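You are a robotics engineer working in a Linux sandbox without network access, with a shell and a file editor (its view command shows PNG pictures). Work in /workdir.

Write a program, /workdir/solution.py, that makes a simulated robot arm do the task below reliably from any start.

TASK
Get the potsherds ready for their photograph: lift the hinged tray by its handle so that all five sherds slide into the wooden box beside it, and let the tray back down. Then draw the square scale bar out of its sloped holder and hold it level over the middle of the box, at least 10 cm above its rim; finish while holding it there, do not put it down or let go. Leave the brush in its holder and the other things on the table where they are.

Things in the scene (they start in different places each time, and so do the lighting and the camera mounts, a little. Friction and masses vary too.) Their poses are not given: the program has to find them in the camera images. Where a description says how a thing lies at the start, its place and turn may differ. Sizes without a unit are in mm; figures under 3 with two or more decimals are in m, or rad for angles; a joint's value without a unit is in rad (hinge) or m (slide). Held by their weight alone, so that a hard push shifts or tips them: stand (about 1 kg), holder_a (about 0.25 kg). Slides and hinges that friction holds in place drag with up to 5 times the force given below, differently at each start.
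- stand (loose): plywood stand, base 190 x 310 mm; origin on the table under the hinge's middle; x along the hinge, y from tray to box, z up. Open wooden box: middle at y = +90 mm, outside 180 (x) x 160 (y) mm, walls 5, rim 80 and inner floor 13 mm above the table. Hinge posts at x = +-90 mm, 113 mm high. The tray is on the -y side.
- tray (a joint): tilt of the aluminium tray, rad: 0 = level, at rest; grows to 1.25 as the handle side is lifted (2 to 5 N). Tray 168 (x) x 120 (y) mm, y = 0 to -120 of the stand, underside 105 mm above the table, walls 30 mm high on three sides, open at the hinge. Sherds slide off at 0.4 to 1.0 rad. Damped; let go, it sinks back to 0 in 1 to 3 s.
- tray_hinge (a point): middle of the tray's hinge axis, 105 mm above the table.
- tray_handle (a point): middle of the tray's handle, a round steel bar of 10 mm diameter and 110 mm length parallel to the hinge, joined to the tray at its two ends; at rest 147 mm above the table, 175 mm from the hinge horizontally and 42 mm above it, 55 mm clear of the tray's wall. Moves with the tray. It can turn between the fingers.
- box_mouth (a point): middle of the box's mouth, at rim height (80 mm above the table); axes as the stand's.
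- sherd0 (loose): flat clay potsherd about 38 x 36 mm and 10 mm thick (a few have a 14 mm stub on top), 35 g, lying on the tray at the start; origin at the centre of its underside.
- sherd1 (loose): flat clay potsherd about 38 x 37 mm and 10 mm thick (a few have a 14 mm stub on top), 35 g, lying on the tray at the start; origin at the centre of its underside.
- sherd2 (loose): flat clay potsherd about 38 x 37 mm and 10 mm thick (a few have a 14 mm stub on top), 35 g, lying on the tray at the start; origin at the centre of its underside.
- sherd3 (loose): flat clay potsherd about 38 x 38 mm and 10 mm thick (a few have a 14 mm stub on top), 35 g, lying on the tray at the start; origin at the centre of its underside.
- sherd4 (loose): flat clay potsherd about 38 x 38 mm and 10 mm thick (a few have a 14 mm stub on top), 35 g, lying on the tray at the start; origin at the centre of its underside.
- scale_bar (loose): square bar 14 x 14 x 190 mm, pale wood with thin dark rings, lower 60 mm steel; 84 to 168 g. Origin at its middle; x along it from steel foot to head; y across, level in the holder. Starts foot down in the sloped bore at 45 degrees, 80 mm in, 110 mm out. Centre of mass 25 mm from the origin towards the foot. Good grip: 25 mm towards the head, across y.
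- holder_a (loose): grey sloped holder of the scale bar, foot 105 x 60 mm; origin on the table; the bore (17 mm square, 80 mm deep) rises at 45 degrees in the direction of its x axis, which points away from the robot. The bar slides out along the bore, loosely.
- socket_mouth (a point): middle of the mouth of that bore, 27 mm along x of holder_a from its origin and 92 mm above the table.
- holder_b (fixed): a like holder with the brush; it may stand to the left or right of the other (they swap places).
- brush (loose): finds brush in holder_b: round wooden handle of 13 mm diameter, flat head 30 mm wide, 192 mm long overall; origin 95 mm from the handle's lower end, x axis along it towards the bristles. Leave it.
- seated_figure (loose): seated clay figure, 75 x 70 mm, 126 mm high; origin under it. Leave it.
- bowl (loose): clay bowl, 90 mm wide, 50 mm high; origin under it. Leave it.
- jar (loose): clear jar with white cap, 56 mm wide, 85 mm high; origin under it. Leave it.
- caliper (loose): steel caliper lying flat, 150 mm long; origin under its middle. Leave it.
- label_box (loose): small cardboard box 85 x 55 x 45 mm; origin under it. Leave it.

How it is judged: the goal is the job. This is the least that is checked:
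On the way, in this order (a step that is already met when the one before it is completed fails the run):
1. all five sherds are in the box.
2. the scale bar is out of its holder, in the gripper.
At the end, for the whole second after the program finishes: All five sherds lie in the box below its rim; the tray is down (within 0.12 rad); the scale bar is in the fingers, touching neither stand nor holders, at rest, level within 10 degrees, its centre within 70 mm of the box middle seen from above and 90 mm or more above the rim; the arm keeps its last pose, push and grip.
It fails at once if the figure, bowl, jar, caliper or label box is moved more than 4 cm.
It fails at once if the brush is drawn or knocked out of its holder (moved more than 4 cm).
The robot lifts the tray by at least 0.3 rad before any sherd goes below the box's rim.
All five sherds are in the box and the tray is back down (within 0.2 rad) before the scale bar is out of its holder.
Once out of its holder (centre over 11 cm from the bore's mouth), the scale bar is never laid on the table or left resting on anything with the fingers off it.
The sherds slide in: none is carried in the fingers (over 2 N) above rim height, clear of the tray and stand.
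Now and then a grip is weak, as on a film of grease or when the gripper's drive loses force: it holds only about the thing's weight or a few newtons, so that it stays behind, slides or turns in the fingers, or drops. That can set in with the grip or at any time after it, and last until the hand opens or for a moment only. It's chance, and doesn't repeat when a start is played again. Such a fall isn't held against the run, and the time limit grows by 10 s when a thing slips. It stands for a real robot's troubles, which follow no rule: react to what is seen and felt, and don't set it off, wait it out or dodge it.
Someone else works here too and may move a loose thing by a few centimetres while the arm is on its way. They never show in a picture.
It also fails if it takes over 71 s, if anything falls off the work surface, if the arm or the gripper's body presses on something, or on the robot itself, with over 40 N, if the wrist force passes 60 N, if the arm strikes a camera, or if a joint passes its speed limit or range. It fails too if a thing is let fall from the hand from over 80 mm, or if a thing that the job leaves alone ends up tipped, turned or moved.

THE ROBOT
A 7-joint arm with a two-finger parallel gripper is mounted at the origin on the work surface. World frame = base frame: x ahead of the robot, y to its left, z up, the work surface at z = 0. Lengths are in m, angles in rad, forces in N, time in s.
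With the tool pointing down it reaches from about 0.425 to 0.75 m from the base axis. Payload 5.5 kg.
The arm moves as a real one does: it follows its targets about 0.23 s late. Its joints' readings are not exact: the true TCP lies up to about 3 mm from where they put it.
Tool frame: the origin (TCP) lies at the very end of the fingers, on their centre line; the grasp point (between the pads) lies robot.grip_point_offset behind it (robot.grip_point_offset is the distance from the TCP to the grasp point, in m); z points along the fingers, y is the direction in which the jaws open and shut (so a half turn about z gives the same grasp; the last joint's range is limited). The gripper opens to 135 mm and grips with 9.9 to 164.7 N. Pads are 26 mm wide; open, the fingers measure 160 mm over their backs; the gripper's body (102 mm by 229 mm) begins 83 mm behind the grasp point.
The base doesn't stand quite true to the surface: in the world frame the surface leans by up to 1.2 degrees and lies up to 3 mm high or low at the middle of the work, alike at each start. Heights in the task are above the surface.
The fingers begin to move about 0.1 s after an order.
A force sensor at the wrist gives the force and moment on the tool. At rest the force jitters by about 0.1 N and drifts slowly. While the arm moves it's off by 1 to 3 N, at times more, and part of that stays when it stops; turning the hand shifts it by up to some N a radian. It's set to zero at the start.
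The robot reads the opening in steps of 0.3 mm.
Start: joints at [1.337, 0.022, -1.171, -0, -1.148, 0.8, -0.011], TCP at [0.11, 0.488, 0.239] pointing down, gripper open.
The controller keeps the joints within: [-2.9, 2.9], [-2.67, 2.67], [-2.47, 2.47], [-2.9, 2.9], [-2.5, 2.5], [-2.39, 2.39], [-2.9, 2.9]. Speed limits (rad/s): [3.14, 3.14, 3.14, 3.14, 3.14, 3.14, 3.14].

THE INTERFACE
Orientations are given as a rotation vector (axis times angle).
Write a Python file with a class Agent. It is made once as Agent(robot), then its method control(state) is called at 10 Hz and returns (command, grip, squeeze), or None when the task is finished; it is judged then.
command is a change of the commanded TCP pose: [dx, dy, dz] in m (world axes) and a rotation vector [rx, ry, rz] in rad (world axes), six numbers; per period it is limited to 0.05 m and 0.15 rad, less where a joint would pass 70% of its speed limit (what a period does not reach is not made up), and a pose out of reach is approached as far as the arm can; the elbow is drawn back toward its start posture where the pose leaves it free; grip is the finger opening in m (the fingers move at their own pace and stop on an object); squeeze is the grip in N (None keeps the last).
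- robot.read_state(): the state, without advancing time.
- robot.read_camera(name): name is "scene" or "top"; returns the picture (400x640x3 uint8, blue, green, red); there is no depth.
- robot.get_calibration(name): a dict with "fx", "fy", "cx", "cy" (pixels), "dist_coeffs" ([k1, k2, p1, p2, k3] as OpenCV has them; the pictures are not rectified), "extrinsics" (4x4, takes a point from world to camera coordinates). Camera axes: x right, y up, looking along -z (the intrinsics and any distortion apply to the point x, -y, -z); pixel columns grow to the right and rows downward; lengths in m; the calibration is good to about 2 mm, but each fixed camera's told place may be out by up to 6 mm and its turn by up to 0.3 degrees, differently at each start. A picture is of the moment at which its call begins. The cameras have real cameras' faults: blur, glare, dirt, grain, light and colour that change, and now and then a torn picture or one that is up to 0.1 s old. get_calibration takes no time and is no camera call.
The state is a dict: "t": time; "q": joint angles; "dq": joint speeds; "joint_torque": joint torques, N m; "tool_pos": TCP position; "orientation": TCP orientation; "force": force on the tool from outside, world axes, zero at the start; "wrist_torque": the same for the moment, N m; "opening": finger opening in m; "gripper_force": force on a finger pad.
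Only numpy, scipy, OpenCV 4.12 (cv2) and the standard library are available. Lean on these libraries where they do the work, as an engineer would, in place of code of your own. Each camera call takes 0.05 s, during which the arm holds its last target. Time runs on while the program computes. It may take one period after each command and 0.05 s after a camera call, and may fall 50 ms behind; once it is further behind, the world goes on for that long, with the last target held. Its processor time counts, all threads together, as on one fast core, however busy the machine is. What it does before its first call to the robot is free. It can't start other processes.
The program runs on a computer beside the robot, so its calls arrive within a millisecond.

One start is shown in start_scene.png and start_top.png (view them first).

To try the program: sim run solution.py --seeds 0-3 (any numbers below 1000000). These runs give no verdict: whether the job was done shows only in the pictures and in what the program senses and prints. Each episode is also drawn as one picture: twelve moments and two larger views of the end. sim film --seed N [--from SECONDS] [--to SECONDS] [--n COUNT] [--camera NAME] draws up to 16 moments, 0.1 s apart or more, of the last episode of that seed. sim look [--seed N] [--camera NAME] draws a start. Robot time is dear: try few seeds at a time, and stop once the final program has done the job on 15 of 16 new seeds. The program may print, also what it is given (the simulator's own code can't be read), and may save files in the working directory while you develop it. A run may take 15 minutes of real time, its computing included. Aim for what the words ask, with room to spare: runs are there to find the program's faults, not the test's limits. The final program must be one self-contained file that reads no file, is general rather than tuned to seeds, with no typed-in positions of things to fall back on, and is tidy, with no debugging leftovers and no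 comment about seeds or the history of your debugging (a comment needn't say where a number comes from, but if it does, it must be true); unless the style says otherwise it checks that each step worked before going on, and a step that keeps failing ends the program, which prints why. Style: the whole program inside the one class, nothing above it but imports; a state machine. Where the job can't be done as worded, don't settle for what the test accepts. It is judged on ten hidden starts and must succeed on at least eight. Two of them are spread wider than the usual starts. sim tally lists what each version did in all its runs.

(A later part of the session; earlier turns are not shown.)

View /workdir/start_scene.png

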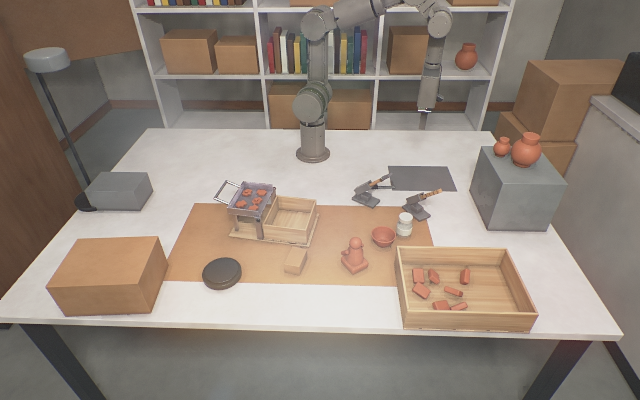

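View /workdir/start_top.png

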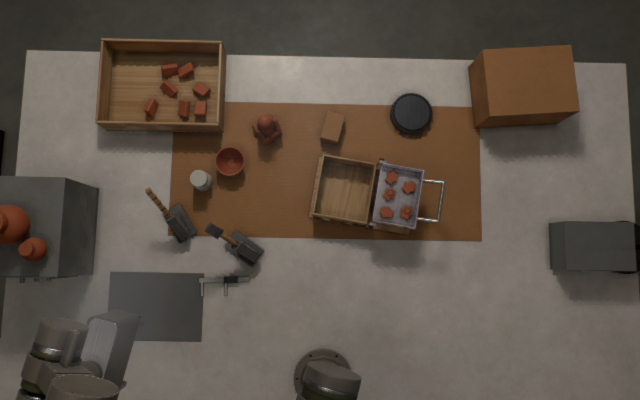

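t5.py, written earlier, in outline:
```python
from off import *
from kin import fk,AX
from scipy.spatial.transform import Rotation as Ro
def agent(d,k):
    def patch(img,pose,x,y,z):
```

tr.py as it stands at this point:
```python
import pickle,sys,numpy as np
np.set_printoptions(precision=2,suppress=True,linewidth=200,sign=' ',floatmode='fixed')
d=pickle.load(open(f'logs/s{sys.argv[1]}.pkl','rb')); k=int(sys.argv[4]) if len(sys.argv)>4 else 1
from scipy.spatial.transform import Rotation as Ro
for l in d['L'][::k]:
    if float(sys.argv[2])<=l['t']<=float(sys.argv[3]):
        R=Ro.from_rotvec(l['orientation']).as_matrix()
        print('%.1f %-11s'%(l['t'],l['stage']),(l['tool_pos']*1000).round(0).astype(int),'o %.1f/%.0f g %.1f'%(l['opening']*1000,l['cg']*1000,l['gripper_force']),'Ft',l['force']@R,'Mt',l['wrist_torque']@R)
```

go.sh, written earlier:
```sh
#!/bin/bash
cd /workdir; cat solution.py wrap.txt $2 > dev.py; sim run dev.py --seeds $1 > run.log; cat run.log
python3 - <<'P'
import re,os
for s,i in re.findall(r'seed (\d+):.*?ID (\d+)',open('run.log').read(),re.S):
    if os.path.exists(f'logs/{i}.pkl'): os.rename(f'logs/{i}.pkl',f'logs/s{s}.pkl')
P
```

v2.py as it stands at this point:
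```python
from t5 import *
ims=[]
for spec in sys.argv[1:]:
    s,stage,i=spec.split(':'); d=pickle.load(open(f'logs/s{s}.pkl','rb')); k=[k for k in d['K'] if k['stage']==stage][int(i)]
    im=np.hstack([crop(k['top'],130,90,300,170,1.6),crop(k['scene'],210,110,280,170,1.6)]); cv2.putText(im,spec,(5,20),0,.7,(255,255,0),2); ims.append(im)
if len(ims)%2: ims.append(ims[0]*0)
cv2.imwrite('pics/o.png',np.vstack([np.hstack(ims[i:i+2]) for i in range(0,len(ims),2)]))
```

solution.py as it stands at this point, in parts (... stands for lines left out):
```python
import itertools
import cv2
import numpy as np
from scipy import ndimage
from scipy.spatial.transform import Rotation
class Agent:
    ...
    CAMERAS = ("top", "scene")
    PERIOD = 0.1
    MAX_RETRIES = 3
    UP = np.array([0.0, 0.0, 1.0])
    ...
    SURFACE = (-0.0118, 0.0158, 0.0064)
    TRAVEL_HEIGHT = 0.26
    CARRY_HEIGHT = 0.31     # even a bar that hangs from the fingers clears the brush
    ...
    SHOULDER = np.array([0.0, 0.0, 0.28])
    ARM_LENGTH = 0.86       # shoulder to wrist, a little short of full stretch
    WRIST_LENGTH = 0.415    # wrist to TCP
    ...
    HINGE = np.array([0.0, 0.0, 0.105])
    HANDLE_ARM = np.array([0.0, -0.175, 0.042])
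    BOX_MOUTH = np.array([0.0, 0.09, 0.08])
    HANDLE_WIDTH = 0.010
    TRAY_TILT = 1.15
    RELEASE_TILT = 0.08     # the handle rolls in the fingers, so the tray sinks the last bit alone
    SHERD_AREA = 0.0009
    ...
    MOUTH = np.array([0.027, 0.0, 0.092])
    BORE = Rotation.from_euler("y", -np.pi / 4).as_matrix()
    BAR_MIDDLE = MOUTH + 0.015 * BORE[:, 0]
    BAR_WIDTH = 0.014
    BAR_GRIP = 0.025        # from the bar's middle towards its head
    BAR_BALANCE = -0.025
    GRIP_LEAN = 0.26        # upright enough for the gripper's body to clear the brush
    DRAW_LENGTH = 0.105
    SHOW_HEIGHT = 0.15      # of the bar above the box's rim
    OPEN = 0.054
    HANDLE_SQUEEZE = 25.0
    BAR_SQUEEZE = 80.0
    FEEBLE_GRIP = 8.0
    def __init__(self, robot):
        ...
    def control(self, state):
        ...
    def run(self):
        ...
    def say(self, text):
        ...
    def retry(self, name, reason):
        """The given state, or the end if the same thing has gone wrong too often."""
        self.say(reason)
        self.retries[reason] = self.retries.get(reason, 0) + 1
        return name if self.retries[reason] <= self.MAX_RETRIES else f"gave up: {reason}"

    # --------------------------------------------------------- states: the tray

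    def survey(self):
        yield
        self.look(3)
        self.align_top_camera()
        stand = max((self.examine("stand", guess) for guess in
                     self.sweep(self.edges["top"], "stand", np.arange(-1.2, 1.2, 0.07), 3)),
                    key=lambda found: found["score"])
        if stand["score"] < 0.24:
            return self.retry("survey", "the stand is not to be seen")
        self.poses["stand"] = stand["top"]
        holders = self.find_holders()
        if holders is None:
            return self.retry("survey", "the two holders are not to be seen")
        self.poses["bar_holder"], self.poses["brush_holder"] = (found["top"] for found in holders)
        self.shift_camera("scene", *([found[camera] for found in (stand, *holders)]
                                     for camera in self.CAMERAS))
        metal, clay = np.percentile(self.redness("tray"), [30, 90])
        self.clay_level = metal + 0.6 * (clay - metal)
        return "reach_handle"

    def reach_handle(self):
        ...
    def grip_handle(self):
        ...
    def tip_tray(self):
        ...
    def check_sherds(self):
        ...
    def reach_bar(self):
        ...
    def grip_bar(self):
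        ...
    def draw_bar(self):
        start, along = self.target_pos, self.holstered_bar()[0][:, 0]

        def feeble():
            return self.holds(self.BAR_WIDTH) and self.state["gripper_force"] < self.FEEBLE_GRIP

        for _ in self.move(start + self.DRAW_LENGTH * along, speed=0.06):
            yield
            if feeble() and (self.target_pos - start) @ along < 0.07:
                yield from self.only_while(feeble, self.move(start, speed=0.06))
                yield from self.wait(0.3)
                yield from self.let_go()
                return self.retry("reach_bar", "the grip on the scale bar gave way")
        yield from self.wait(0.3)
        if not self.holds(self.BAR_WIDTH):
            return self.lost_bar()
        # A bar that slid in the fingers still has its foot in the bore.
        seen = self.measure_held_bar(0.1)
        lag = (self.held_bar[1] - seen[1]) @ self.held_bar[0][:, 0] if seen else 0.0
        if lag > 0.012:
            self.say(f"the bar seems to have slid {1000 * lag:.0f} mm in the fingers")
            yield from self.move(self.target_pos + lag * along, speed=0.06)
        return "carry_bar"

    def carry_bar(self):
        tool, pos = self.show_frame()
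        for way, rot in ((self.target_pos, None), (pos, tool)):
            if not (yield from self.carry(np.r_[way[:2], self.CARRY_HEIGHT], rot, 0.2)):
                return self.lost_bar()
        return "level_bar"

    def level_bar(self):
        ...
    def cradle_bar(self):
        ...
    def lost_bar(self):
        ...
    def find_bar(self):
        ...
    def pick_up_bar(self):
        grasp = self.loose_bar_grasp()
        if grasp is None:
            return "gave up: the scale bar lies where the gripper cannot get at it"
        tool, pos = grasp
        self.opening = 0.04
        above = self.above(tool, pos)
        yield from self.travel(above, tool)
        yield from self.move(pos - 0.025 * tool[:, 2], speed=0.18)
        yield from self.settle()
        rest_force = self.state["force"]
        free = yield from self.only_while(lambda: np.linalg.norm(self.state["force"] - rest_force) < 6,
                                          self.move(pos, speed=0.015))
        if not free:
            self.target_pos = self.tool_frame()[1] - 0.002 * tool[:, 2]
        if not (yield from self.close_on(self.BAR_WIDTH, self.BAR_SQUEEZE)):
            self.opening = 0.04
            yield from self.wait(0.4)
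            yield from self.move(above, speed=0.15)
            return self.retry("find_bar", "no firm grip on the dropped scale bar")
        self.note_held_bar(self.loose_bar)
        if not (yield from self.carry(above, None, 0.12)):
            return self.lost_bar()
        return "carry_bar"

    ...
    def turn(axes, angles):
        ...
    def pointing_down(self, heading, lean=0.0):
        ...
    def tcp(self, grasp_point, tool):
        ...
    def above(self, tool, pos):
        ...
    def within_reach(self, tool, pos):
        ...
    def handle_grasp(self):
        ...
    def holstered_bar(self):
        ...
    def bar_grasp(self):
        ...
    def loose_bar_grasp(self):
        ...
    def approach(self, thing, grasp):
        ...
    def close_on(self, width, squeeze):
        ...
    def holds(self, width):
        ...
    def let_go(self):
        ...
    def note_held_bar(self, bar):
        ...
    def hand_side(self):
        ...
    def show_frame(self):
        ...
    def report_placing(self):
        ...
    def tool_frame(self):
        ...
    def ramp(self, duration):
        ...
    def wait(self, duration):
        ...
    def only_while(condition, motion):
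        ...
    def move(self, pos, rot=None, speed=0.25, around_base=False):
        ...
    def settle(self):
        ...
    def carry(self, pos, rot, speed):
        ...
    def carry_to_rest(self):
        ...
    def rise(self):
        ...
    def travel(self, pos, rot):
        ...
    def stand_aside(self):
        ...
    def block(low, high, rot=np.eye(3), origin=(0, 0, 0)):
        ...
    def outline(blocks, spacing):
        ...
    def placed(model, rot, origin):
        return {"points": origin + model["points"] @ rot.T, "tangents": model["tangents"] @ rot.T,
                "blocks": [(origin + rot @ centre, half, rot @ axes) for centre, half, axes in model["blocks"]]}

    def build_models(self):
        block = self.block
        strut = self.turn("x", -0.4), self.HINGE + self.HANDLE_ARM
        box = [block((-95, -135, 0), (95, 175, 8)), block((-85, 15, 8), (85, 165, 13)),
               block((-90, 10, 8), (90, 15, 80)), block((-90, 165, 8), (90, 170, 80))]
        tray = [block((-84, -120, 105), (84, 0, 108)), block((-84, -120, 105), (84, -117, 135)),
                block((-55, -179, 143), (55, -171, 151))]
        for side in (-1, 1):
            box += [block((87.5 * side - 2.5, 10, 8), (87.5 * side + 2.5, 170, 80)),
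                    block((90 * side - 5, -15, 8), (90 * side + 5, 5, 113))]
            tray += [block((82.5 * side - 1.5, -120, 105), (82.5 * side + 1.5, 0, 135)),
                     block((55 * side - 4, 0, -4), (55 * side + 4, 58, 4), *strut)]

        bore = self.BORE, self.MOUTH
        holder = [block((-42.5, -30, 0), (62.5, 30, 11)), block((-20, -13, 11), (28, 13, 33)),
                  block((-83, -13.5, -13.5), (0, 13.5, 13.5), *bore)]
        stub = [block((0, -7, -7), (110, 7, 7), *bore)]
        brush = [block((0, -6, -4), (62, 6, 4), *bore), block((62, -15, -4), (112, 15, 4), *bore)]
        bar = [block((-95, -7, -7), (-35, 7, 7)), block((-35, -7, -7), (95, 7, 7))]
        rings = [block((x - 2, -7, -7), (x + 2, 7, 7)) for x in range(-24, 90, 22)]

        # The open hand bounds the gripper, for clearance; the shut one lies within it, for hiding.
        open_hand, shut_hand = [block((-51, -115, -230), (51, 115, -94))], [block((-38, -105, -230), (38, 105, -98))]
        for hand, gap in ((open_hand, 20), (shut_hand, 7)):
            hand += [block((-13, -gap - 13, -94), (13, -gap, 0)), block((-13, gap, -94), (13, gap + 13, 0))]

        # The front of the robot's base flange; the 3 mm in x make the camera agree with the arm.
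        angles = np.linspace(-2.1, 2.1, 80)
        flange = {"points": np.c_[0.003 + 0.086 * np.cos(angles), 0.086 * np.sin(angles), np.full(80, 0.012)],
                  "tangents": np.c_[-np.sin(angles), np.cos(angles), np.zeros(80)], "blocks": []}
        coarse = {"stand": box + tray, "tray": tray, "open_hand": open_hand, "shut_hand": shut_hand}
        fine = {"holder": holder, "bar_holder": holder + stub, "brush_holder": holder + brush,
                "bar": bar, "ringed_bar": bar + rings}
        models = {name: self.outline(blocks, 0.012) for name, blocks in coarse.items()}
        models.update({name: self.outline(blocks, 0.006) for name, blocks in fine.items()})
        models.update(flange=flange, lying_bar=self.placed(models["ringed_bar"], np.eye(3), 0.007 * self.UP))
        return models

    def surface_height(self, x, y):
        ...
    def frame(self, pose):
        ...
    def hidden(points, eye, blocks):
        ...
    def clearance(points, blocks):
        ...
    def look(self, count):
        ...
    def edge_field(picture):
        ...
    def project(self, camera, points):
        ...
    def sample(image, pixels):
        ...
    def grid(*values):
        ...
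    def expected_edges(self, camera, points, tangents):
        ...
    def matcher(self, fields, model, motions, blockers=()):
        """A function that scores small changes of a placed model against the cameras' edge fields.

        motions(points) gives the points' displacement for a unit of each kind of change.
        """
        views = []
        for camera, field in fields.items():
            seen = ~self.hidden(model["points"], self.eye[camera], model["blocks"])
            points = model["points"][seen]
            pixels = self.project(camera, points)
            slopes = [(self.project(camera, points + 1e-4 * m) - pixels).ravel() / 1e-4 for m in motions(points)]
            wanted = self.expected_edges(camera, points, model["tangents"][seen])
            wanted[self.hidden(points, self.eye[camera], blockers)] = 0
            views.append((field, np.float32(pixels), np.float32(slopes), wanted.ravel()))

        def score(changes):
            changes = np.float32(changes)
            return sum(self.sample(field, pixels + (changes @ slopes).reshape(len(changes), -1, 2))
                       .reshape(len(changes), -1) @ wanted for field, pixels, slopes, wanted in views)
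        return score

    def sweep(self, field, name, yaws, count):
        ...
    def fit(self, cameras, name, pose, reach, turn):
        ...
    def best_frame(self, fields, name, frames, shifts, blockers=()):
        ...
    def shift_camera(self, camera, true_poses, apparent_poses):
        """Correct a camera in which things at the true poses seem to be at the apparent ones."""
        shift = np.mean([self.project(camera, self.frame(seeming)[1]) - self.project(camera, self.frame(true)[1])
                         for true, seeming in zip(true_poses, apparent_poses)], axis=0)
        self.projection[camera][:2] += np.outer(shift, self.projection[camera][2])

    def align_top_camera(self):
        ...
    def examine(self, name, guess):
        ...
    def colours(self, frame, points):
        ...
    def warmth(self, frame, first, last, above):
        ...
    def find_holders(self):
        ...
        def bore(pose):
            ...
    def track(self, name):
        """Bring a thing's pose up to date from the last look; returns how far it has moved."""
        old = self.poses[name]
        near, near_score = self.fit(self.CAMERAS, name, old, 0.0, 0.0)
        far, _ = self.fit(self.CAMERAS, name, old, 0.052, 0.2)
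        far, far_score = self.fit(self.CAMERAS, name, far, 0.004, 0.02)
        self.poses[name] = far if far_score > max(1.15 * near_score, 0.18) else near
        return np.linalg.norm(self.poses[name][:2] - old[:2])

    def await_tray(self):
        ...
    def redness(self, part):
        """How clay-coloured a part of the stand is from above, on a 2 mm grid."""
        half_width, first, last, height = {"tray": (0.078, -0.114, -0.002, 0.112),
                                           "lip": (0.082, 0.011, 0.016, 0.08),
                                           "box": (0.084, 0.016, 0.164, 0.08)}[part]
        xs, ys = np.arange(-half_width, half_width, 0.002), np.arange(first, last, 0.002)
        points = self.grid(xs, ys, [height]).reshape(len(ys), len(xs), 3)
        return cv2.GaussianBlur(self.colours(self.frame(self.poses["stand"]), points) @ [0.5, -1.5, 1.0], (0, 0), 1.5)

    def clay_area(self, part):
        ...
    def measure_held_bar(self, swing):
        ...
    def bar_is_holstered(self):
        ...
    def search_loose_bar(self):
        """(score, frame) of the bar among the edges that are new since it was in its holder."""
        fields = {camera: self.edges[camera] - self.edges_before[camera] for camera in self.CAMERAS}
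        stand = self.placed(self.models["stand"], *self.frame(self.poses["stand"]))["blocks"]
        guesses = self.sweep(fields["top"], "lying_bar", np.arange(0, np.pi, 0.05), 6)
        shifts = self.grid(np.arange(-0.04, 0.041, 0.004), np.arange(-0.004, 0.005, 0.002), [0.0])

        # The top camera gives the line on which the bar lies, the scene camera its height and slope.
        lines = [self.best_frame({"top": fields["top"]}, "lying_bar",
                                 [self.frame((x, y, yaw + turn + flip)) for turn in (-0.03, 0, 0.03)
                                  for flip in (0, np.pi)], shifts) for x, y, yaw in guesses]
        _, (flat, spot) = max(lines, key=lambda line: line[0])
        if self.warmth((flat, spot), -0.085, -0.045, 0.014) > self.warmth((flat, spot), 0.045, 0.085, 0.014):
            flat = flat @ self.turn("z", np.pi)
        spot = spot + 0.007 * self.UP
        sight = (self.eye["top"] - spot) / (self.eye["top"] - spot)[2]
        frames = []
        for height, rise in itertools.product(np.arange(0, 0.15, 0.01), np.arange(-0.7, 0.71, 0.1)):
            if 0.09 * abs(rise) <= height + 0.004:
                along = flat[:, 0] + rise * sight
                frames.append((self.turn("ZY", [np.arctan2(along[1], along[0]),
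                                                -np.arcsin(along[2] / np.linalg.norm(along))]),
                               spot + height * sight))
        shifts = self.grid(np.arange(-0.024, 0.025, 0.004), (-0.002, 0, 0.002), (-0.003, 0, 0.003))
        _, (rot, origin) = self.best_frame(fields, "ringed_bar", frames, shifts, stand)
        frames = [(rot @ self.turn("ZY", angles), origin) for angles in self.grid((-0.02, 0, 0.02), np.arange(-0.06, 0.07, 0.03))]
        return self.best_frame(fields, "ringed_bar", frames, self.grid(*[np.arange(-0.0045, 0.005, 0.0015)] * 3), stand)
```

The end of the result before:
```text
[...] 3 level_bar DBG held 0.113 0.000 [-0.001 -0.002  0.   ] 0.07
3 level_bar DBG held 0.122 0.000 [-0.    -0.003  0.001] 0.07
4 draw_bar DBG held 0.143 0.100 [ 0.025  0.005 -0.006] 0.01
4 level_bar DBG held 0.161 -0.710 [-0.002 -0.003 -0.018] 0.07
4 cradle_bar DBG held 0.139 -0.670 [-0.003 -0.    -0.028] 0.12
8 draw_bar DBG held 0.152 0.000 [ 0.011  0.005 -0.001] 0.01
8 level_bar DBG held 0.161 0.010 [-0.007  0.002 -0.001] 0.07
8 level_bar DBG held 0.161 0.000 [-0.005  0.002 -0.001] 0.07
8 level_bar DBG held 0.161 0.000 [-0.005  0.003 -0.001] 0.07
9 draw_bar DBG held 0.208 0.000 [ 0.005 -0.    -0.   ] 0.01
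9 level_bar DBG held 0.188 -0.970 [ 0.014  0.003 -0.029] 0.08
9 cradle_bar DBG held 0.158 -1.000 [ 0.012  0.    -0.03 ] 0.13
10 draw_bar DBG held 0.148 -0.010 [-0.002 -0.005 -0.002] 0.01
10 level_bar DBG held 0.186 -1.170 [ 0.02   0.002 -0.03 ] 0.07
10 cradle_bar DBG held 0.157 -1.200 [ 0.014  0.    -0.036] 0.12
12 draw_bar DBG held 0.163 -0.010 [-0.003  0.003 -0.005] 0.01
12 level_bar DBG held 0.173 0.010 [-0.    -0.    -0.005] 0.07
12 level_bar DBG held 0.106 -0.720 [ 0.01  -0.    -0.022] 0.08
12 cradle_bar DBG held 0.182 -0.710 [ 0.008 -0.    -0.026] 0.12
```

```bash
cd /workdir; cat > t12.py <<'E'
from t5 import *
for st,n in(('reach_handle','stand'),('reach_bar','bar_holder'),('level_bar','stand')):
  out=[]
  for s in range(13):
    d=pickle.load(open(f'logs/s{s}.pkl','rb'))
    for k in [k for k in d['K'] if k['stage']==st][-3:]:
        a=agent(d,k); a.track(n); p,sc=a.fit(a.CAMERAS,n,a.poses[n],0,0); rot,o=a.frame(p)
        f=a.matcher(a.edges,a.placed(a.models[n],rot,o),lambda q:(*np.eye(3)[:2],np.cross(a.UP,q-o)))
        g=a.grid(np.arange(-.072,.073,.003),np.arange(-.072,.073,.003),np.arange(-.2,.21,.05)); v=f(g); r=np.linalg.norm(g[:,:2],axis=1)
        out.append((sc,v[r>0.015].max(),sc/v[r>0.015].max(),np.percentile(v[(r>.02)&(r<.05)],95)))
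  out=np.array(out); print(st,n,'min',out.min(0),'med',np.median(out,0),'max',out.max(0))
E
python3 t12.py
```

```text
reach_handle stand min [0.262 0.158 1.508 0.081] med [0.34  0.187 1.802 0.088] max [0.366 0.207 2.133 0.106]
reach_bar bar_holder min [0.192 0.097 1.332 0.048] med [0.252 0.147 1.74  0.065] max [0.421 0.199 2.551 0.11 ]
level_bar stand min [0.304 0.146 1.763 0.073] med [0.336 0.163 2.035 0.082] max [0.371 0.197 2.298 0.088]
```

```bash
cd /workdir; python3 - <<'E'
import re
s=open('solution.py').read()
def rep(a,b):
    global s
    assert s.count(a)==1,a
    s=s.replace(a,b)
s=''.join(l for l in s.splitlines(True) if 'DBG' not in l)
rep("old, 0.052, 0.2)","old, 0.072, 0.2)")
rep("max(1.15 * near_score, 0.18)","max(1.15 * near_score, 0.15)")
rep('''        if lag > 0.012:
''','''        if lag > 0.012 and self.within_reach(self.target_rot, self.target_pos + lag * along):
''')
rep('''        for way, rot in ((self.target_pos, None), (pos, tool)):
''','''        # Rising a little towards the base spares the arm a full stretch.
        for way, rot in ((0.96 * self.target_pos, None), (pos, tool)):
''')
rep('''        self.clay_level = metal + 0.6 * (clay - metal)
''','''        self.clay_level = metal + 0.6 * (clay - metal)
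        self.say(", ".join(f"{name} at {np.round(pose, 3)}" for name, pose in self.poses.items()))
''')
rep('''        return {"points": origin + model["points"] @ rot.T, "tangents": model["tangents"] @ rot.T,
                "blocks": [(origin + rot @ centre, half, rot @ axes) for centre, half, axes in model["blocks"]]}''','''        blocks = [(origin + rot @ centre, half, rot @ axes) for centre, half, axes in model["blocks"]]
        return {"points": origin + model["points"] @ rot.T, "tangents": model["tangents"] @ rot.T,
                "blocks": blocks}''')
rep('''        open_hand, shut_hand = [block((-51, -115, -230), (51, 115, -94))], [block((-38, -105, -230), (38, 105, -98))]
''','''        open_hand = [block((-51, -115, -230), (51, 115, -94))]
        shut_hand = [block((-38, -105, -230), (38, 105, -98))]
''')
rep('''        flange = {"points": np.c_[0.003 + 0.086 * np.cos(angles), 0.086 * np.sin(angles), np.full(80, 0.012)],
                  "tangents": np.c_[-np.sin(angles), np.cos(angles), np.zeros(80)], "blocks": []}''','''        spokes = np.c_[np.cos(angles), np.sin(angles), np.zeros_like(angles)]
        flange = {"points": 0.086 * spokes + (0.003, 0, 0.012), "tangents": np.cross(self.UP, spokes),
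                  "blocks": []}''')
rep('''            slopes = [(self.project(camera, points + 1e-4 * m) - pixels).ravel() / 1e-4 for m in motions(points)]''','''            slopes = [(self.project(camera, points + 1e-4 * motion) - pixels).ravel() / 1e-4
                      for motion in motions(points)]''')
rep('''        shift = np.mean([self.project(camera, self.frame(seeming)[1]) - self.project(camera, self.frame(true)[1])
                         for true, seeming in zip(true_poses, apparent_poses)], axis=0)
        self.projection[camera][:2] += np.outer(shift, self.projection[camera][2])''','''        true, apparent = (self.project(camera, np.array([self.frame(pose)[1] for pose in poses]))
                          for poses in (true_poses, apparent_poses))
        self.projection[camera][:2] += np.outer((apparent - true).mean(0), self.projection[camera][2])''')
rep('''        return cv2.GaussianBlur(self.colours(self.frame(self.poses["stand"]), points) @ [0.5, -1.5, 1.0], (0, 0), 1.5)''','''        colours = self.colours(self.frame(self.poses["stand"]), points)
        return cv2.GaussianBlur(colours @ [0.5, -1.5, 1.0], (0, 0), 1.5)''')
rep('''        frames = [(rot @ self.turn("ZY", angles), origin) for angles in self.grid((-0.02, 0, 0.02), np.arange(-0.06, 0.07, 0.03))]
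        return self.best_frame(fields, "ringed_bar", frames, self.grid(*[np.arange(-0.0045, 0.005, 0.0015)] * 3), stand)''','''        frames = [(rot @ self.turn("ZY", angles), origin)
                  for angles in self.grid((-0.02, 0, 0.02), np.arange(-0.06, 0.07, 0.03))]
        shifts = self.grid(*[np.arange(-0.0045, 0.005, 0.0015)] * 3)
        return self.best_frame(fields, "ringed_bar", frames, shifts, stand)''')
rep('''        self.shift_camera("scene", *([found[camera] for found in (stand, *holders)]
                                     for camera in self.CAMERAS))''','''        things = stand, *holders
        self.shift_camera("scene", [found["top"] for found in things], [found["scene"] for found in things])''')
rep('''    def survey(self):
        yield
''','''    def survey(self):
        """Find the stand and the holders, and bring the two cameras into agreement."""
        yield
''')
open('solution.py','w').write(s)
E
awk 'length>112{print FILENAME": "FNR": "length}' solution.py; wc -l solution.py; python3 -m pyflakes solution.py 2>&1 | head -3
cat > fin.sh <<'E'
cd /workdir; sim run solution.py --seeds $1 > run.log; grep -v -E 's  (survey|grip_handle|tip_tray|grip_bar|reach_handle|check_sherds|reach_bar|draw_bar|carry_bar|level_bar)$|printed|drawn' run.log
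python3 - <<'P'
import re,cv2,numpy as np
ims=[]
for s,f in re.findall(r'seed (\d+) drawn, picture: (\S+)',open('run.log').read()):
    i=cv2.imread(f)[675:]; im=np.hstack([i[90:330,100:500],i[90:330,760:1060]]); im=cv2.resize(im,None,fx=1.35,fy=1.35,interpolation=cv2.INTER_CUBIC); cv2.putText(im,s,(5,25),0,1,(255,255,0),2); ims.append(im)
if len(ims)%2: ims.append(ims[0]*0)
cv2.imwrite('pics/o.png',np.vstack([np.hstack(ims[i:i+2]) for i in range(0,len(ims),2)]))
P
sim tally | tail -2
E
bash fin.sh 100-107
```

View /workdir/pics/o.png

```text
858 solution.py
seed 100: ran (38.43 s, 2.62 s of it while the program computed)
  peaks (forces smoothed over 0.04 s; joint_speed as a share of its limit): {'wrist_N': 9.33, 'joint_speed': 0.4}
      0.1 s  stand at [ 0.499 -0.074 -0.188], bar_holder at [0.387 0.386 0.416], brush_holder at [0.51  0.26  0.189]
     19.4 s  clay seen, in sherds: tray 0.0, lip 0.0, box 4.2
     33.3 s  bar: slope -0.3 deg, 4 mm off the box's middle, 245 mm above the rim
     35.5 s  bar: slope 1.3 deg, 2 mm off the box's middle, 151 mm above the rim
     36.5 s  bar: slope 1.3 deg, 2 mm off the box's middle, 151 mm above the rim
     36.5 s  done
seed 101: ran (44.69 s, 2.69 s of it while the program computed)
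  peaks (forces smoothed over 0.04 s; joint_speed as a share of its limit): {'wrist_N': 19.15, 'joint_speed': 0.3}
      0.1 s  stand at [ 0.487 -0.134  0.028], bar_holder at [0.558 0.177 0.464], brush_holder at [0.429 0.459 0.811]
     20.2 s  clay seen, in sherds: tray 0.0, lip 0.0, box 4.9
     29.6 s  no firm grip on the scale bar
     36.4 s  the bar seems to have slid 17 mm in the fingers
     39.9 s  bar: slope 2.9 deg, 4 mm off the box's middle, 238 mm above the rim
     41.8 s  bar: slope 0.5 deg, 3 mm off the box's middle, 150 mm above the rim
     42.8 s  bar: slope 1.2 deg, 4 mm off the box's middle, 150 mm above the rim
     42.8 s  done
seed 102: ran (38.67 s, 2.27 s of it while the program computed)
  peaks (forces smoothed over 0.04 s; joint_speed as a share of its limit): {'wrist_N': 10.8, 'joint_speed': 0.35}
      0.1 s  stand at [ 0.519 -0.096 -0.088], bar_holder at [ 0.442  0.274 -0.052], brush_holder at [0.408 0.149 0.44 ]
     19.9 s  clay seen, in sherds: tray 0.0, lip 0.0, box 4.7
     29.4 s  the bar seems to have slid 50 mm in the fingers
     34.0 s  bar: slope 0.1 deg, 4 mm off the box's middle, 242 mm above the rim
     36.0 s  bar: slope 0.6 deg, 1 mm off the box's middle, 152 mm above the rim
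     36.9 s  bar: slope 0.6 deg, 1 mm off the box's middle, 151 mm above the rim
     36.9 s  done
seed 103: ran (37.89 s, 2.49 s of it while the program computed)
  peaks (forces smoothed over 0.04 s; joint_speed as a share of its limit): {'wrist_N': 10.91, 'joint_speed': 0.31}
      0.1 s  stand at [ 0.58  -0.137  0.134], bar_holder at [0.506 0.107 0.332], brush_holder at [0.304 0.296 0.047]
     20.4 s  clay seen, in sherds: tray 0.0, lip 0.0, box 4.7
     32.8 s  bar: slope -0.5 deg, 2 mm off the box's middle, 242 mm above the rim
     35.0 s  bar: slope 0.6 deg, 3 mm off the box's middle, 151 mm above the rim
     36.1 s  bar: slope 0.6 deg, 3 mm off the box's middle, 150 mm above the rim
     36.1 s  done
seed 104: ran (37.44 s, 2.44 s of it while the program computed)
  peaks (forces smoothed over 0.04 s; joint_speed as a share of its limit): {'wrist_N': 13.54, 'joint_speed': 0.34}
      0.1 s  stand at [ 0.598 -0.025 -0.146], bar_holder at [0.524 0.238 0.212], brush_holder at [0.389 0.33  0.658]
     19.4 s  clay seen, in sherds: tray 0.0, lip 0.0, box 4.2
     28.7 s  the bar seems to have slid 19 mm in the fingers
     32.6 s  bar: slope 0.1 deg, 2 mm off the box's middle, 240 mm above the rim
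     34.5 s  bar: slope -0.6 deg, 1 mm off the box's middle, 151 mm above the rim
     35.6 s  bar: slope -0.6 deg, 1 mm off the box's middle, 150 mm above the rim
     35.6 s  done
seed 105: ran (40.68 s, 2.68 s of it while the program computed)
  peaks (forces smoothed over 0.04 s; joint_speed as a share of its limit): {'wrist_N': 16.0, 'joint_speed': 0.35}
      0.1 s  stand at [ 0.444 -0.216  0.002], bar_holder at [ 0.513  0.191 -0.125], brush_holder at [0.328 0.299 0.669]
     20.9 s  clay seen, in sherds: tray 0.0, lip 0.0, box 4.3
     31.2 s  the bar seems to have slid 45 mm in the fingers
     35.8 s  bar: slope -0.4 deg, 1 mm off the box's middle, 244 mm above the rim
     37.9 s  bar: slope 0.6 deg, 2 mm off the box's middle, 150 mm above the rim
     38.8 s  bar: slope 0.7 deg, 3 mm off the box's middle, 150 mm above the rim
     38.8 s  done
seed 106: ran (38.73 s, 3.02 s of it while the program computed)
  peaks (forces smoothed over 0.04 s; joint_speed as a share of its limit): {'wrist_N': 14.98, 'joint_speed': 0.37}
      0.1 s  stand at [ 0.608 -0.04  -0.018], bar_holder at [0.512 0.336 0.08 ], brush_holder at [0.427 0.161 0.365]
     19.7 s  clay seen, in sherds: tray 0.0, lip 0.0, box 4.6
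     29.5 s  the bar seems to have slid 29 mm in the fingers
     33.6 s  bar: slope 0.7 deg, 3 mm off the box's middle, 240 mm above the rim
     35.8 s  bar: slope -0.6 deg, 1 mm off the box's middle, 151 mm above the rim
     36.8 s  bar: slope -1.2 deg, 6 mm off the box's middle, 151 mm above the rim
     36.8 s  done
seed 107: ran (38.76 s, 2.56 s of it while the program computed)
  peaks (forces smoothed over 0.04 s; joint_speed as a share of its limit): {'wrist_N': 7.8, 'joint_speed': 0.39}
      0.1 s  stand at [ 0.569 -0.187  0.084], bar_holder at [0.346 0.249 0.127], brush_holder at [0.548 0.282 0.451]
     20.5 s  clay seen, in sherds: tray 0.0, lip 0.0, box 3.6
     33.9 s  bar: slope 0.1 deg, 2 mm off the box's middle, 239 mm above the rim
     35.8 s  bar: slope -1.2 deg, 1 mm off the box's middle, 151 mm above the rim
     36.8 s  bar: slope -0.6 deg, 3 mm off the box's middle, 150 mm above the rim
     36.8 s  done
8 run
version 8, dev.py: 4 runs, on seeds 4,9-10,12; peak wrist force 17 N, highest fall 58 mm, largest shift of a thing to be left alone 0 mm
version 9, solution.py as it stands: 8 runs, on seeds 100-107; peak wrist force 19 N, highest fall 60 mm, largest shift of a thing to be left alone 0 mm
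```

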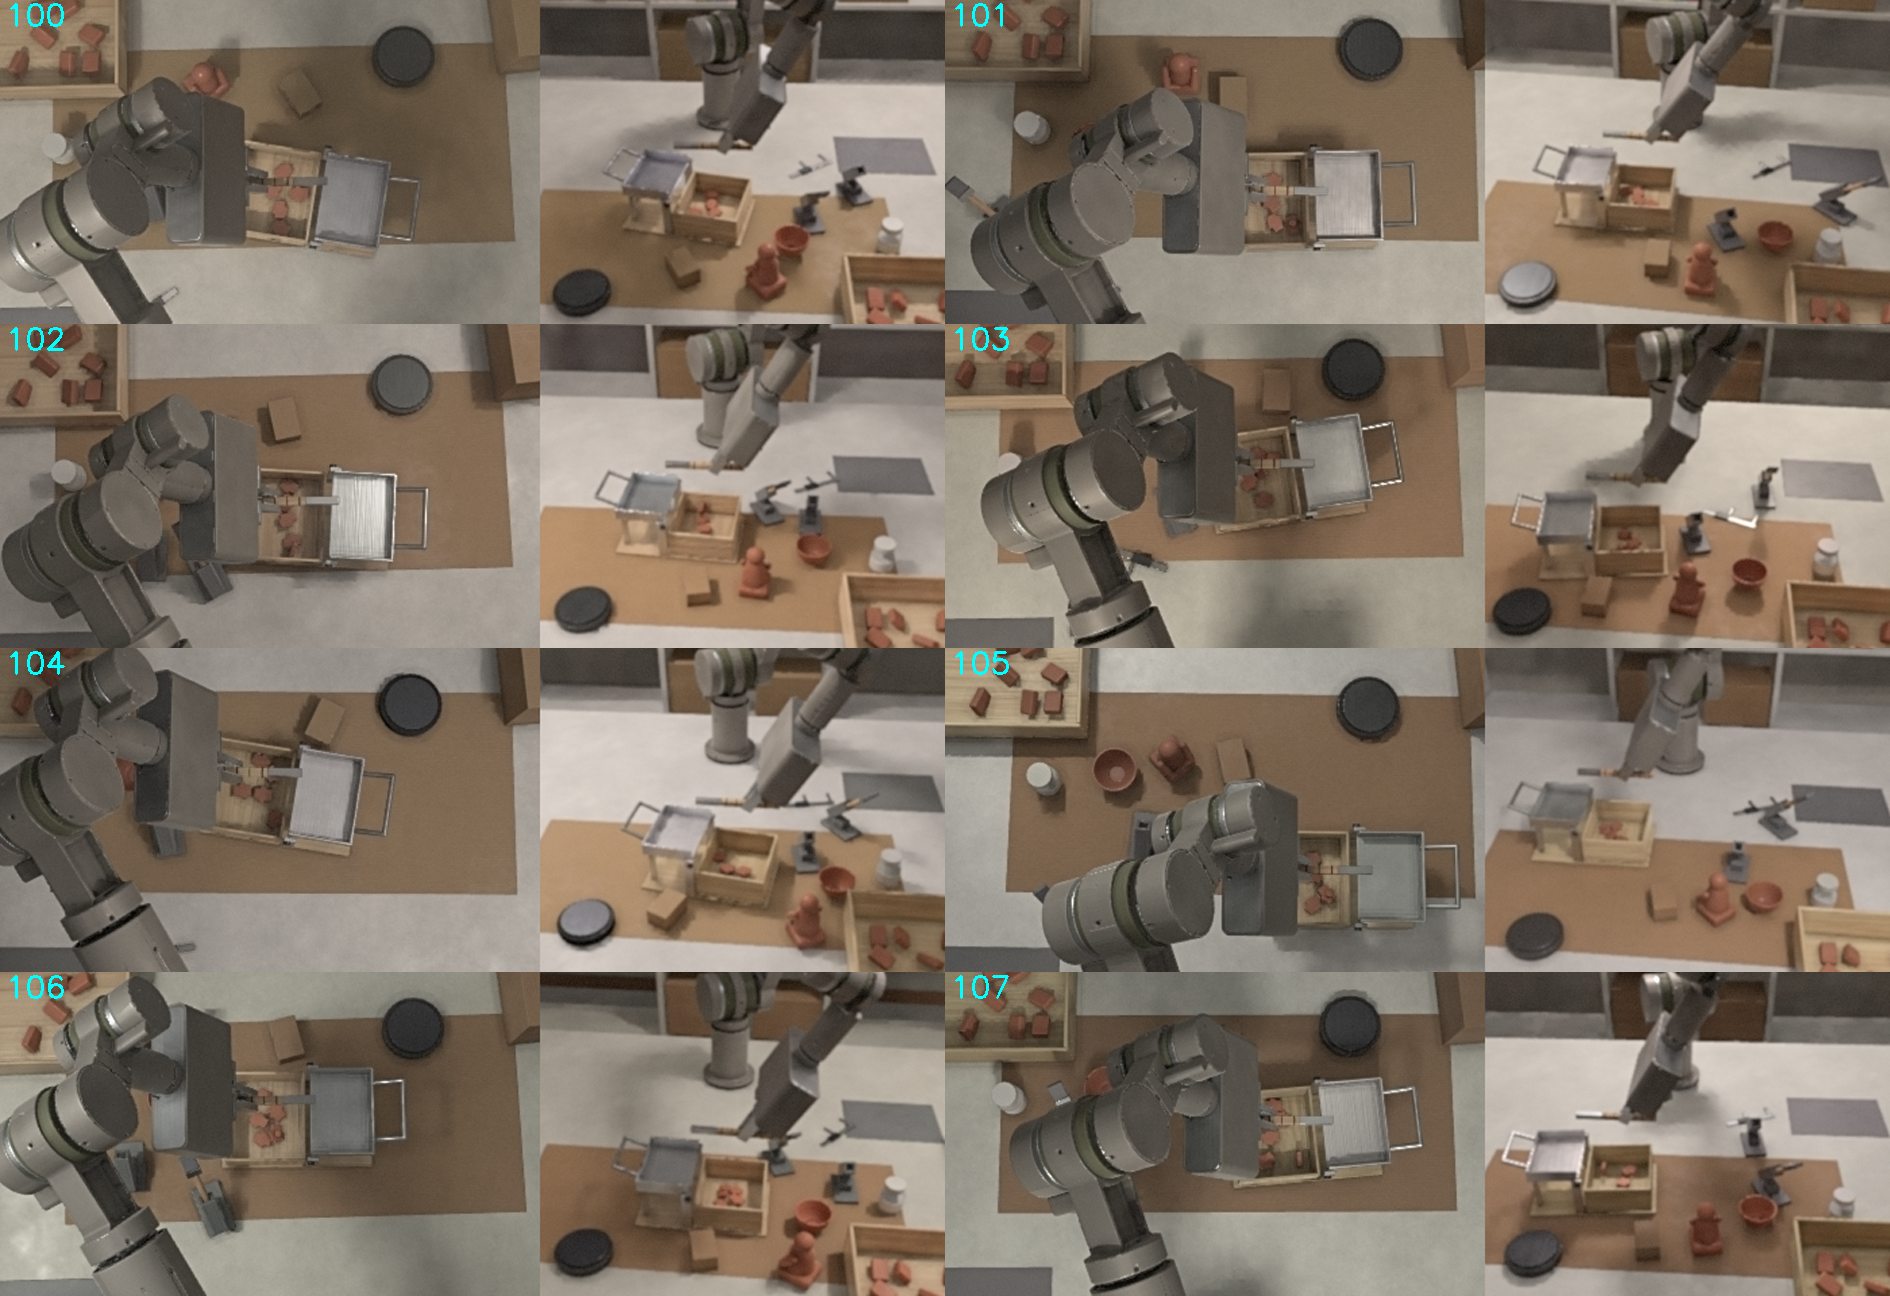

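```bash
cd /workdir; cp $(grep 'seed 101 drawn' run.log | awk '{print $NF}') pics/first101.png; sim film --seed 101 --from 27 --to 31 --n 8 --camera scene; ./go.sh 101 | grep -E "firm|slid|done|grip_bar|draw_bar"; python3 tr.py 101 26 31 | grep -E "grip_bar|draw" | head -30
```

```text
picture: /workdir/pics/part_0_101.png
     26.4 s  grip_bar
     27.9 s  draw_bar
     36.6 s  done
26.4 grip_bar    [ 608  200  109] o 54.1/46 g 0.0 Ft [-0.79 -0.52 -0.02] Mt [-0.03  0.52 -0.00]
26.8 grip_bar    [ 608  200  108] o 54.1/38 g 0.0 Ft [-0.85 -0.35  0.06] Mt [-0.03  0.51  0.01]
26.9 grip_bar    [ 608  200  108] o 47.3/30 g 0.0 Ft [-0.74 -0.47  0.01] Mt [-0.02  0.52  0.01]
26.9 grip_bar    [ 608  200  108] o 39.6/26 g 0.0 Ft [-0.81 -0.44 -0.07] Mt [-0.03  0.52  0.01]
27.1 grip_bar    [ 608  200  108] o 31.6/22 g 0.0 Ft [-0.83 -0.39  0.06] Mt [-0.02  0.51  0.00]
27.1 grip_bar    [ 608  200  108] o 26.7/18 g 0.0 Ft [-0.65 -0.34  0.08] Mt [-0.03  0.52  0.01]
27.2 grip_bar    [ 608  200  108] o 22.5/14 g 0.0 Ft [-0.91 -0.55  0.01] Mt [-0.03  0.52  0.01]
27.4 grip_bar    [ 609  200  108] o 18.7/10 g 0.1 Ft [-0.96 -0.25 -0.29] Mt [-0.07  0.52  0.00]
27.4 grip_bar    [ 609  200  108] o 14.5/6 g 2.0 Ft [-1.03  0.25 -0.36] Mt [-0.27  0.51  0.05]
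27.6 grip_bar    [ 609  200  108] o 13.8/0 g 24.8 Ft [-0.49 -0.40  0.46] Mt [-0.01  0.62 -0.00]
27.6 grip_bar    [ 609  200  108] o 13.5/0 g 79.8 Ft [-0.28 -0.46  0.23] Mt [-0.02  0.62  0.00]
27.8 grip_bar    [ 609  200  108] o 13.5/0 g 79.8 Ft [-0.28 -0.40  0.28] Mt [-0.02  0.61 -0.01]
27.9 grip_bar    [ 609  200  108] o 13.5/0 g 79.8 Ft [-0.23 -0.51  0.08] Mt [-0.04  0.68 -0.00]
27.9 draw_bar    [ 609  200  108] o 13.5/0 g 79.8 Ft [-0.45 -0.17 -2.44] Mt [-0.07  0.58 -0.01]
28.1 draw_bar    [ 609  200  108] o 13.5/0 g 79.8 Ft [-0.46 -0.15 -2.93] Mt [-0.10  0.62 -0.01]
28.1 draw_bar    [ 609  200  108] o 13.5/0 g 79.8 Ft [-0.09 -0.11 -2.69] Mt [-0.08  0.71  0.00]
28.2 draw_bar    [ 609  200  108] o 13.5/0 g 79.8 Ft [-2.64 -0.30 -7.96] Mt [-0.07  0.09 -0.00]
28.4 draw_bar    [ 609  200  108] o 13.5/0 g 79.8 Ft [ 0.05 -0.52 -0.68] Mt [-0.00  0.68 -0.01]
28.4 draw_bar    [ 611  200  110] o 13.5/0 g 79.8 Ft [-0.17 -0.10  0.73] Mt [-0.03  0.60 -0.01]
28.6 draw_bar    [ 615  202  115] o 13.5/0 g 79.8 Ft [ 0.12  0.21  1.55] Mt [-0.13  0.55  0.01]
28.6 draw_bar    [ 620  203  120] o 13.5/0 g 79.8 Ft [-0.77 -0.63  1.28] Mt [-0.04  0.55  0.00]
28.8 draw_bar    [ 625  206  126] o 13.5/0 g 79.8 Ft [-0.09 -0.90  0.54] Mt [-0.02  0.55  0.00]
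28.9 draw_bar    [ 630  209  132] o 13.5/0 g 79.8 Ft [ 0.33 -0.27  0.92] Mt [-0.02  0.55 -0.01]
28.9 draw_bar    [ 635  213  139] o 13.5/0 g 79.8 Ft [-0.95 -0.67  0.61] Mt [-0.03  0.54 -0.00]
29.1 draw_bar    [ 640  216  145] o 13.5/0 g 79.8 Ft [-0.56  0.26  0.62] Mt [-0.02  0.54 -0.00]
29.1 draw_bar    [ 646  218  151] o 13.5/0 g 79.8 Ft [-1.37 -0.32  0.84] Mt [-0.01  0.54 -0.01]
29.2 draw_bar    [ 652  220  158] o 13.5/0 g 79.8 Ft [-0.24 -0.34  0.79] Mt [-0.01  0.54  0.00]
29.4 draw_bar    [ 657  222  164] o 13.5/0 g 79.8 Ft [-0.81 -0.33  0.91] Mt [-0.02  0.52 -0.00]
29.4 draw_bar    [ 662  224  169] o 13.5/0 g 79.8 Ft [-0.83 -0.97  0.95] Mt [-0.01  0.51 -0.01]
29.6 draw_bar    [ 666  226  174] o 13.5/0 g 79.8 Ft [-0.45 -0.62  0.87] Mt [-0.01  0.52 -0.00]
```

```bash
cd /workdir; python3 - <<'E'
s=open('solution.py').read()
i=s.index("        # A bar that slid in the fingers still"); j=s.index('        return "carry_bar"\n\n    def carry_bar')
s=s[:i]+'''        # A bar that slid in the fingers may still have its foot in the bore. If that
        # cannot be seen, as when the bar points at the camera, draw on to be sure.
        sight = self.eye["scene"] - self.target_pos
        seen = self.measure_held_bar(0.1) if along @ sight < 0.87 * np.linalg.norm(sight) else None
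        further = (self.held_bar[1] - seen[1]) @ self.held_bar[0][:, 0] if seen else 0.045
        if further > 0.015 and self.within_reach(self.target_rot, self.target_pos + further * along):
            self.say(f"drawing the bar {1000 * further:.0f} mm further")
            yield from self.move(self.target_pos + further * along, speed=0.06)
'''+s[j:]
open('solution.py','w').write(s)
E
bash fin.sh 200-207 | grep -v "2[34][0-9] mm above"
```

View /workdir/pics/o.png

```text
seed 200: ran (39.65 s, 2.35 s of it while the program computed)
  peaks (forces smoothed over 0.04 s; joint_speed as a share of its limit): {'wrist_N': 12.88, 'joint_speed': 0.35}
      0.1 s  stand at [ 0.477 -0.214 -0.142], bar_holder at [0.41  0.327 0.414], brush_holder at [0.498 0.161 0.136]
     20.5 s  clay seen, in sherds: tray 0.0, lip 0.0, box 4.1
     36.9 s  bar: slope -1.1 deg, 1 mm off the box's middle, 150 mm above the rim
     37.8 s  bar: slope -1.1 deg, 2 mm off the box's middle, 149 mm above the rim
     37.8 s  done
seed 201: ran (38.44 s, 2.44 s of it while the program computed)
  peaks (forces smoothed over 0.04 s; joint_speed as a share of its limit): {'wrist_N': 12.46, 'joint_speed': 0.31}
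      0.1 s  stand at [ 0.43  -0.142  0.032], bar_holder at [0.409 0.13  0.259], brush_holder at [0.328 0.382 0.56 ]
     20.4 s  clay seen, in sherds: tray 0.0, lip 0.0, box 4.1
     29.8 s  drawing the bar 45 mm further
     35.8 s  bar: slope 1.7 deg, 3 mm off the box's middle, 150 mm above the rim
     36.7 s  bar: slope 1.8 deg, 2 mm off the box's middle, 151 mm above the rim
     36.7 s  done
seed 202: ran (38.97 s, 2.57 s of it while the program computed)
  peaks (forces smoothed over 0.04 s; joint_speed as a share of its limit): {'wrist_N': 14.24, 'joint_speed': 0.36}
      0.1 s  stand at [ 0.529 -0.202  0.072], bar_holder at [0.448 0.212 0.546], brush_holder at [0.38  0.441 0.504]
     20.8 s  clay seen, in sherds: tray 0.0, lip 0.0, box 4.5
     30.4 s  drawing the bar 45 mm further
     36.3 s  bar: slope -1.2 deg, 1 mm off the box's middle, 152 mm above the rim
     37.2 s  bar: slope -1.1 deg, 1 mm off the box's middle, 152 mm above the rim
     37.2 s  done
seed 203: ran (38.57 s, 2.07 s of it while the program computed)
  peaks (forces smoothed over 0.04 s; joint_speed as a share of its limit): {'wrist_N': 18.28, 'joint_speed': 0.34}
      0.1 s  stand at [ 0.412 -0.217 -0.108], bar_holder at [0.386 0.148 0.379], brush_holder at [0.346 0.383 0.658]
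     20.6 s  clay seen, in sherds: tray 0.0, lip 0.0, box 4.4
     30.1 s  drawing the bar 45 mm further
     35.9 s  bar: slope 0.0 deg, 3 mm off the box's middle, 150 mm above the rim
     36.8 s  bar: slope 0.0 deg, 3 mm off the box's middle, 150 mm above the rim
     36.8 s  done
seed 204: ran (38.12 s, 3.02 s of it while the program computed)
  peaks (forces smoothed over 0.04 s; joint_speed as a share of its limit): {'wrist_N': 18.98, 'joint_speed': 0.36}
      0.1 s  stand at [ 0.615 -0.03  -0.104], bar_holder at [0.404 0.277 0.247], brush_holder at [0.413 0.467 0.8  ]
     19.6 s  clay seen, in sherds: tray 0.0, lip 0.0, box 4.6
     29.0 s  drawing the bar 45 mm further
     35.2 s  bar: slope -0.0 deg, 1 mm off the box's middle, 152 mm above the rim
     36.2 s  bar: slope -0.0 deg, 2 mm off the box's middle, 151 mm above the rim
     36.2 s  done
seed 205: ran (37.67 s, 2.57 s of it while the program computed)
  peaks (forces smoothed over 0.04 s; joint_speed as a share of its limit): {'wrist_N': 9.64, 'joint_speed': 0.32}
      0.1 s  stand at [ 0.498 -0.134 -0.126], bar_holder at [0.42  0.199 0.656], brush_holder at [0.508 0.34  0.047]
     19.7 s  clay seen, in sherds: tray 0.0, lip 0.0, box 4.2
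     34.6 s  bar: slope -2.3 deg, 1 mm off the box's middle, 149 mm above the rim
     35.8 s  bar: slope -2.3 deg, 1 mm off the box's middle, 149 mm above the rim
     35.8 s  done
seed 206: ran (41.5 s, 2.6 s of it while the program computed)
  peaks (forces smoothed over 0.04 s; joint_speed as a share of its limit): {'wrist_N': 14.56, 'joint_speed': 0.3}
      0.1 s  stand at [ 0.431 -0.212 -0.084], bar_holder at [0.413 0.453 0.656], brush_holder at [0.419 0.266 0.233]
     20.8 s  clay seen, in sherds: tray 0.0, lip 0.0, box 4.7
     38.5 s  bar: slope 0.0 deg, 2 mm off the box's middle, 152 mm above the rim
     39.6 s  bar: slope 0.0 deg, 3 mm off the box's middle, 151 mm above the rim
     39.6 s  done
seed 207: ran (38.03 s, 2.73 s of it while the program computed)
  peaks (forces smoothed over 0.04 s; joint_speed as a share of its limit): {'wrist_N': 13.03, 'joint_speed': 0.32}
      0.1 s  stand at [ 0.583 -0.065  0.036], bar_holder at [0.514 0.236 0.513], brush_holder at [0.393 0.433 0.365]
     19.9 s  clay seen, in sherds: tray 0.0, lip 0.0, box 5.1
     29.5 s  drawing the bar 45 mm further
     35.3 s  bar: slope -0.6 deg, 4 mm off the box's middle, 151 mm above the rim
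     36.3 s  bar: slope -0.6 deg, 4 mm off the box's middle, 150 mm above the rim
     36.3 s  done
8 run
version 10, dev.py: 1 runs, on seeds 101; peak wrist force 17 N, highest fall 59 mm, largest shift of a thing to be left alone 0 mm
version 11, solution.py as it stands: 8 runs, on seeds 200-207; peak wrist force 19 N, highest fall 58 mm, largest shift of a thing to be left alone 0 mm
```

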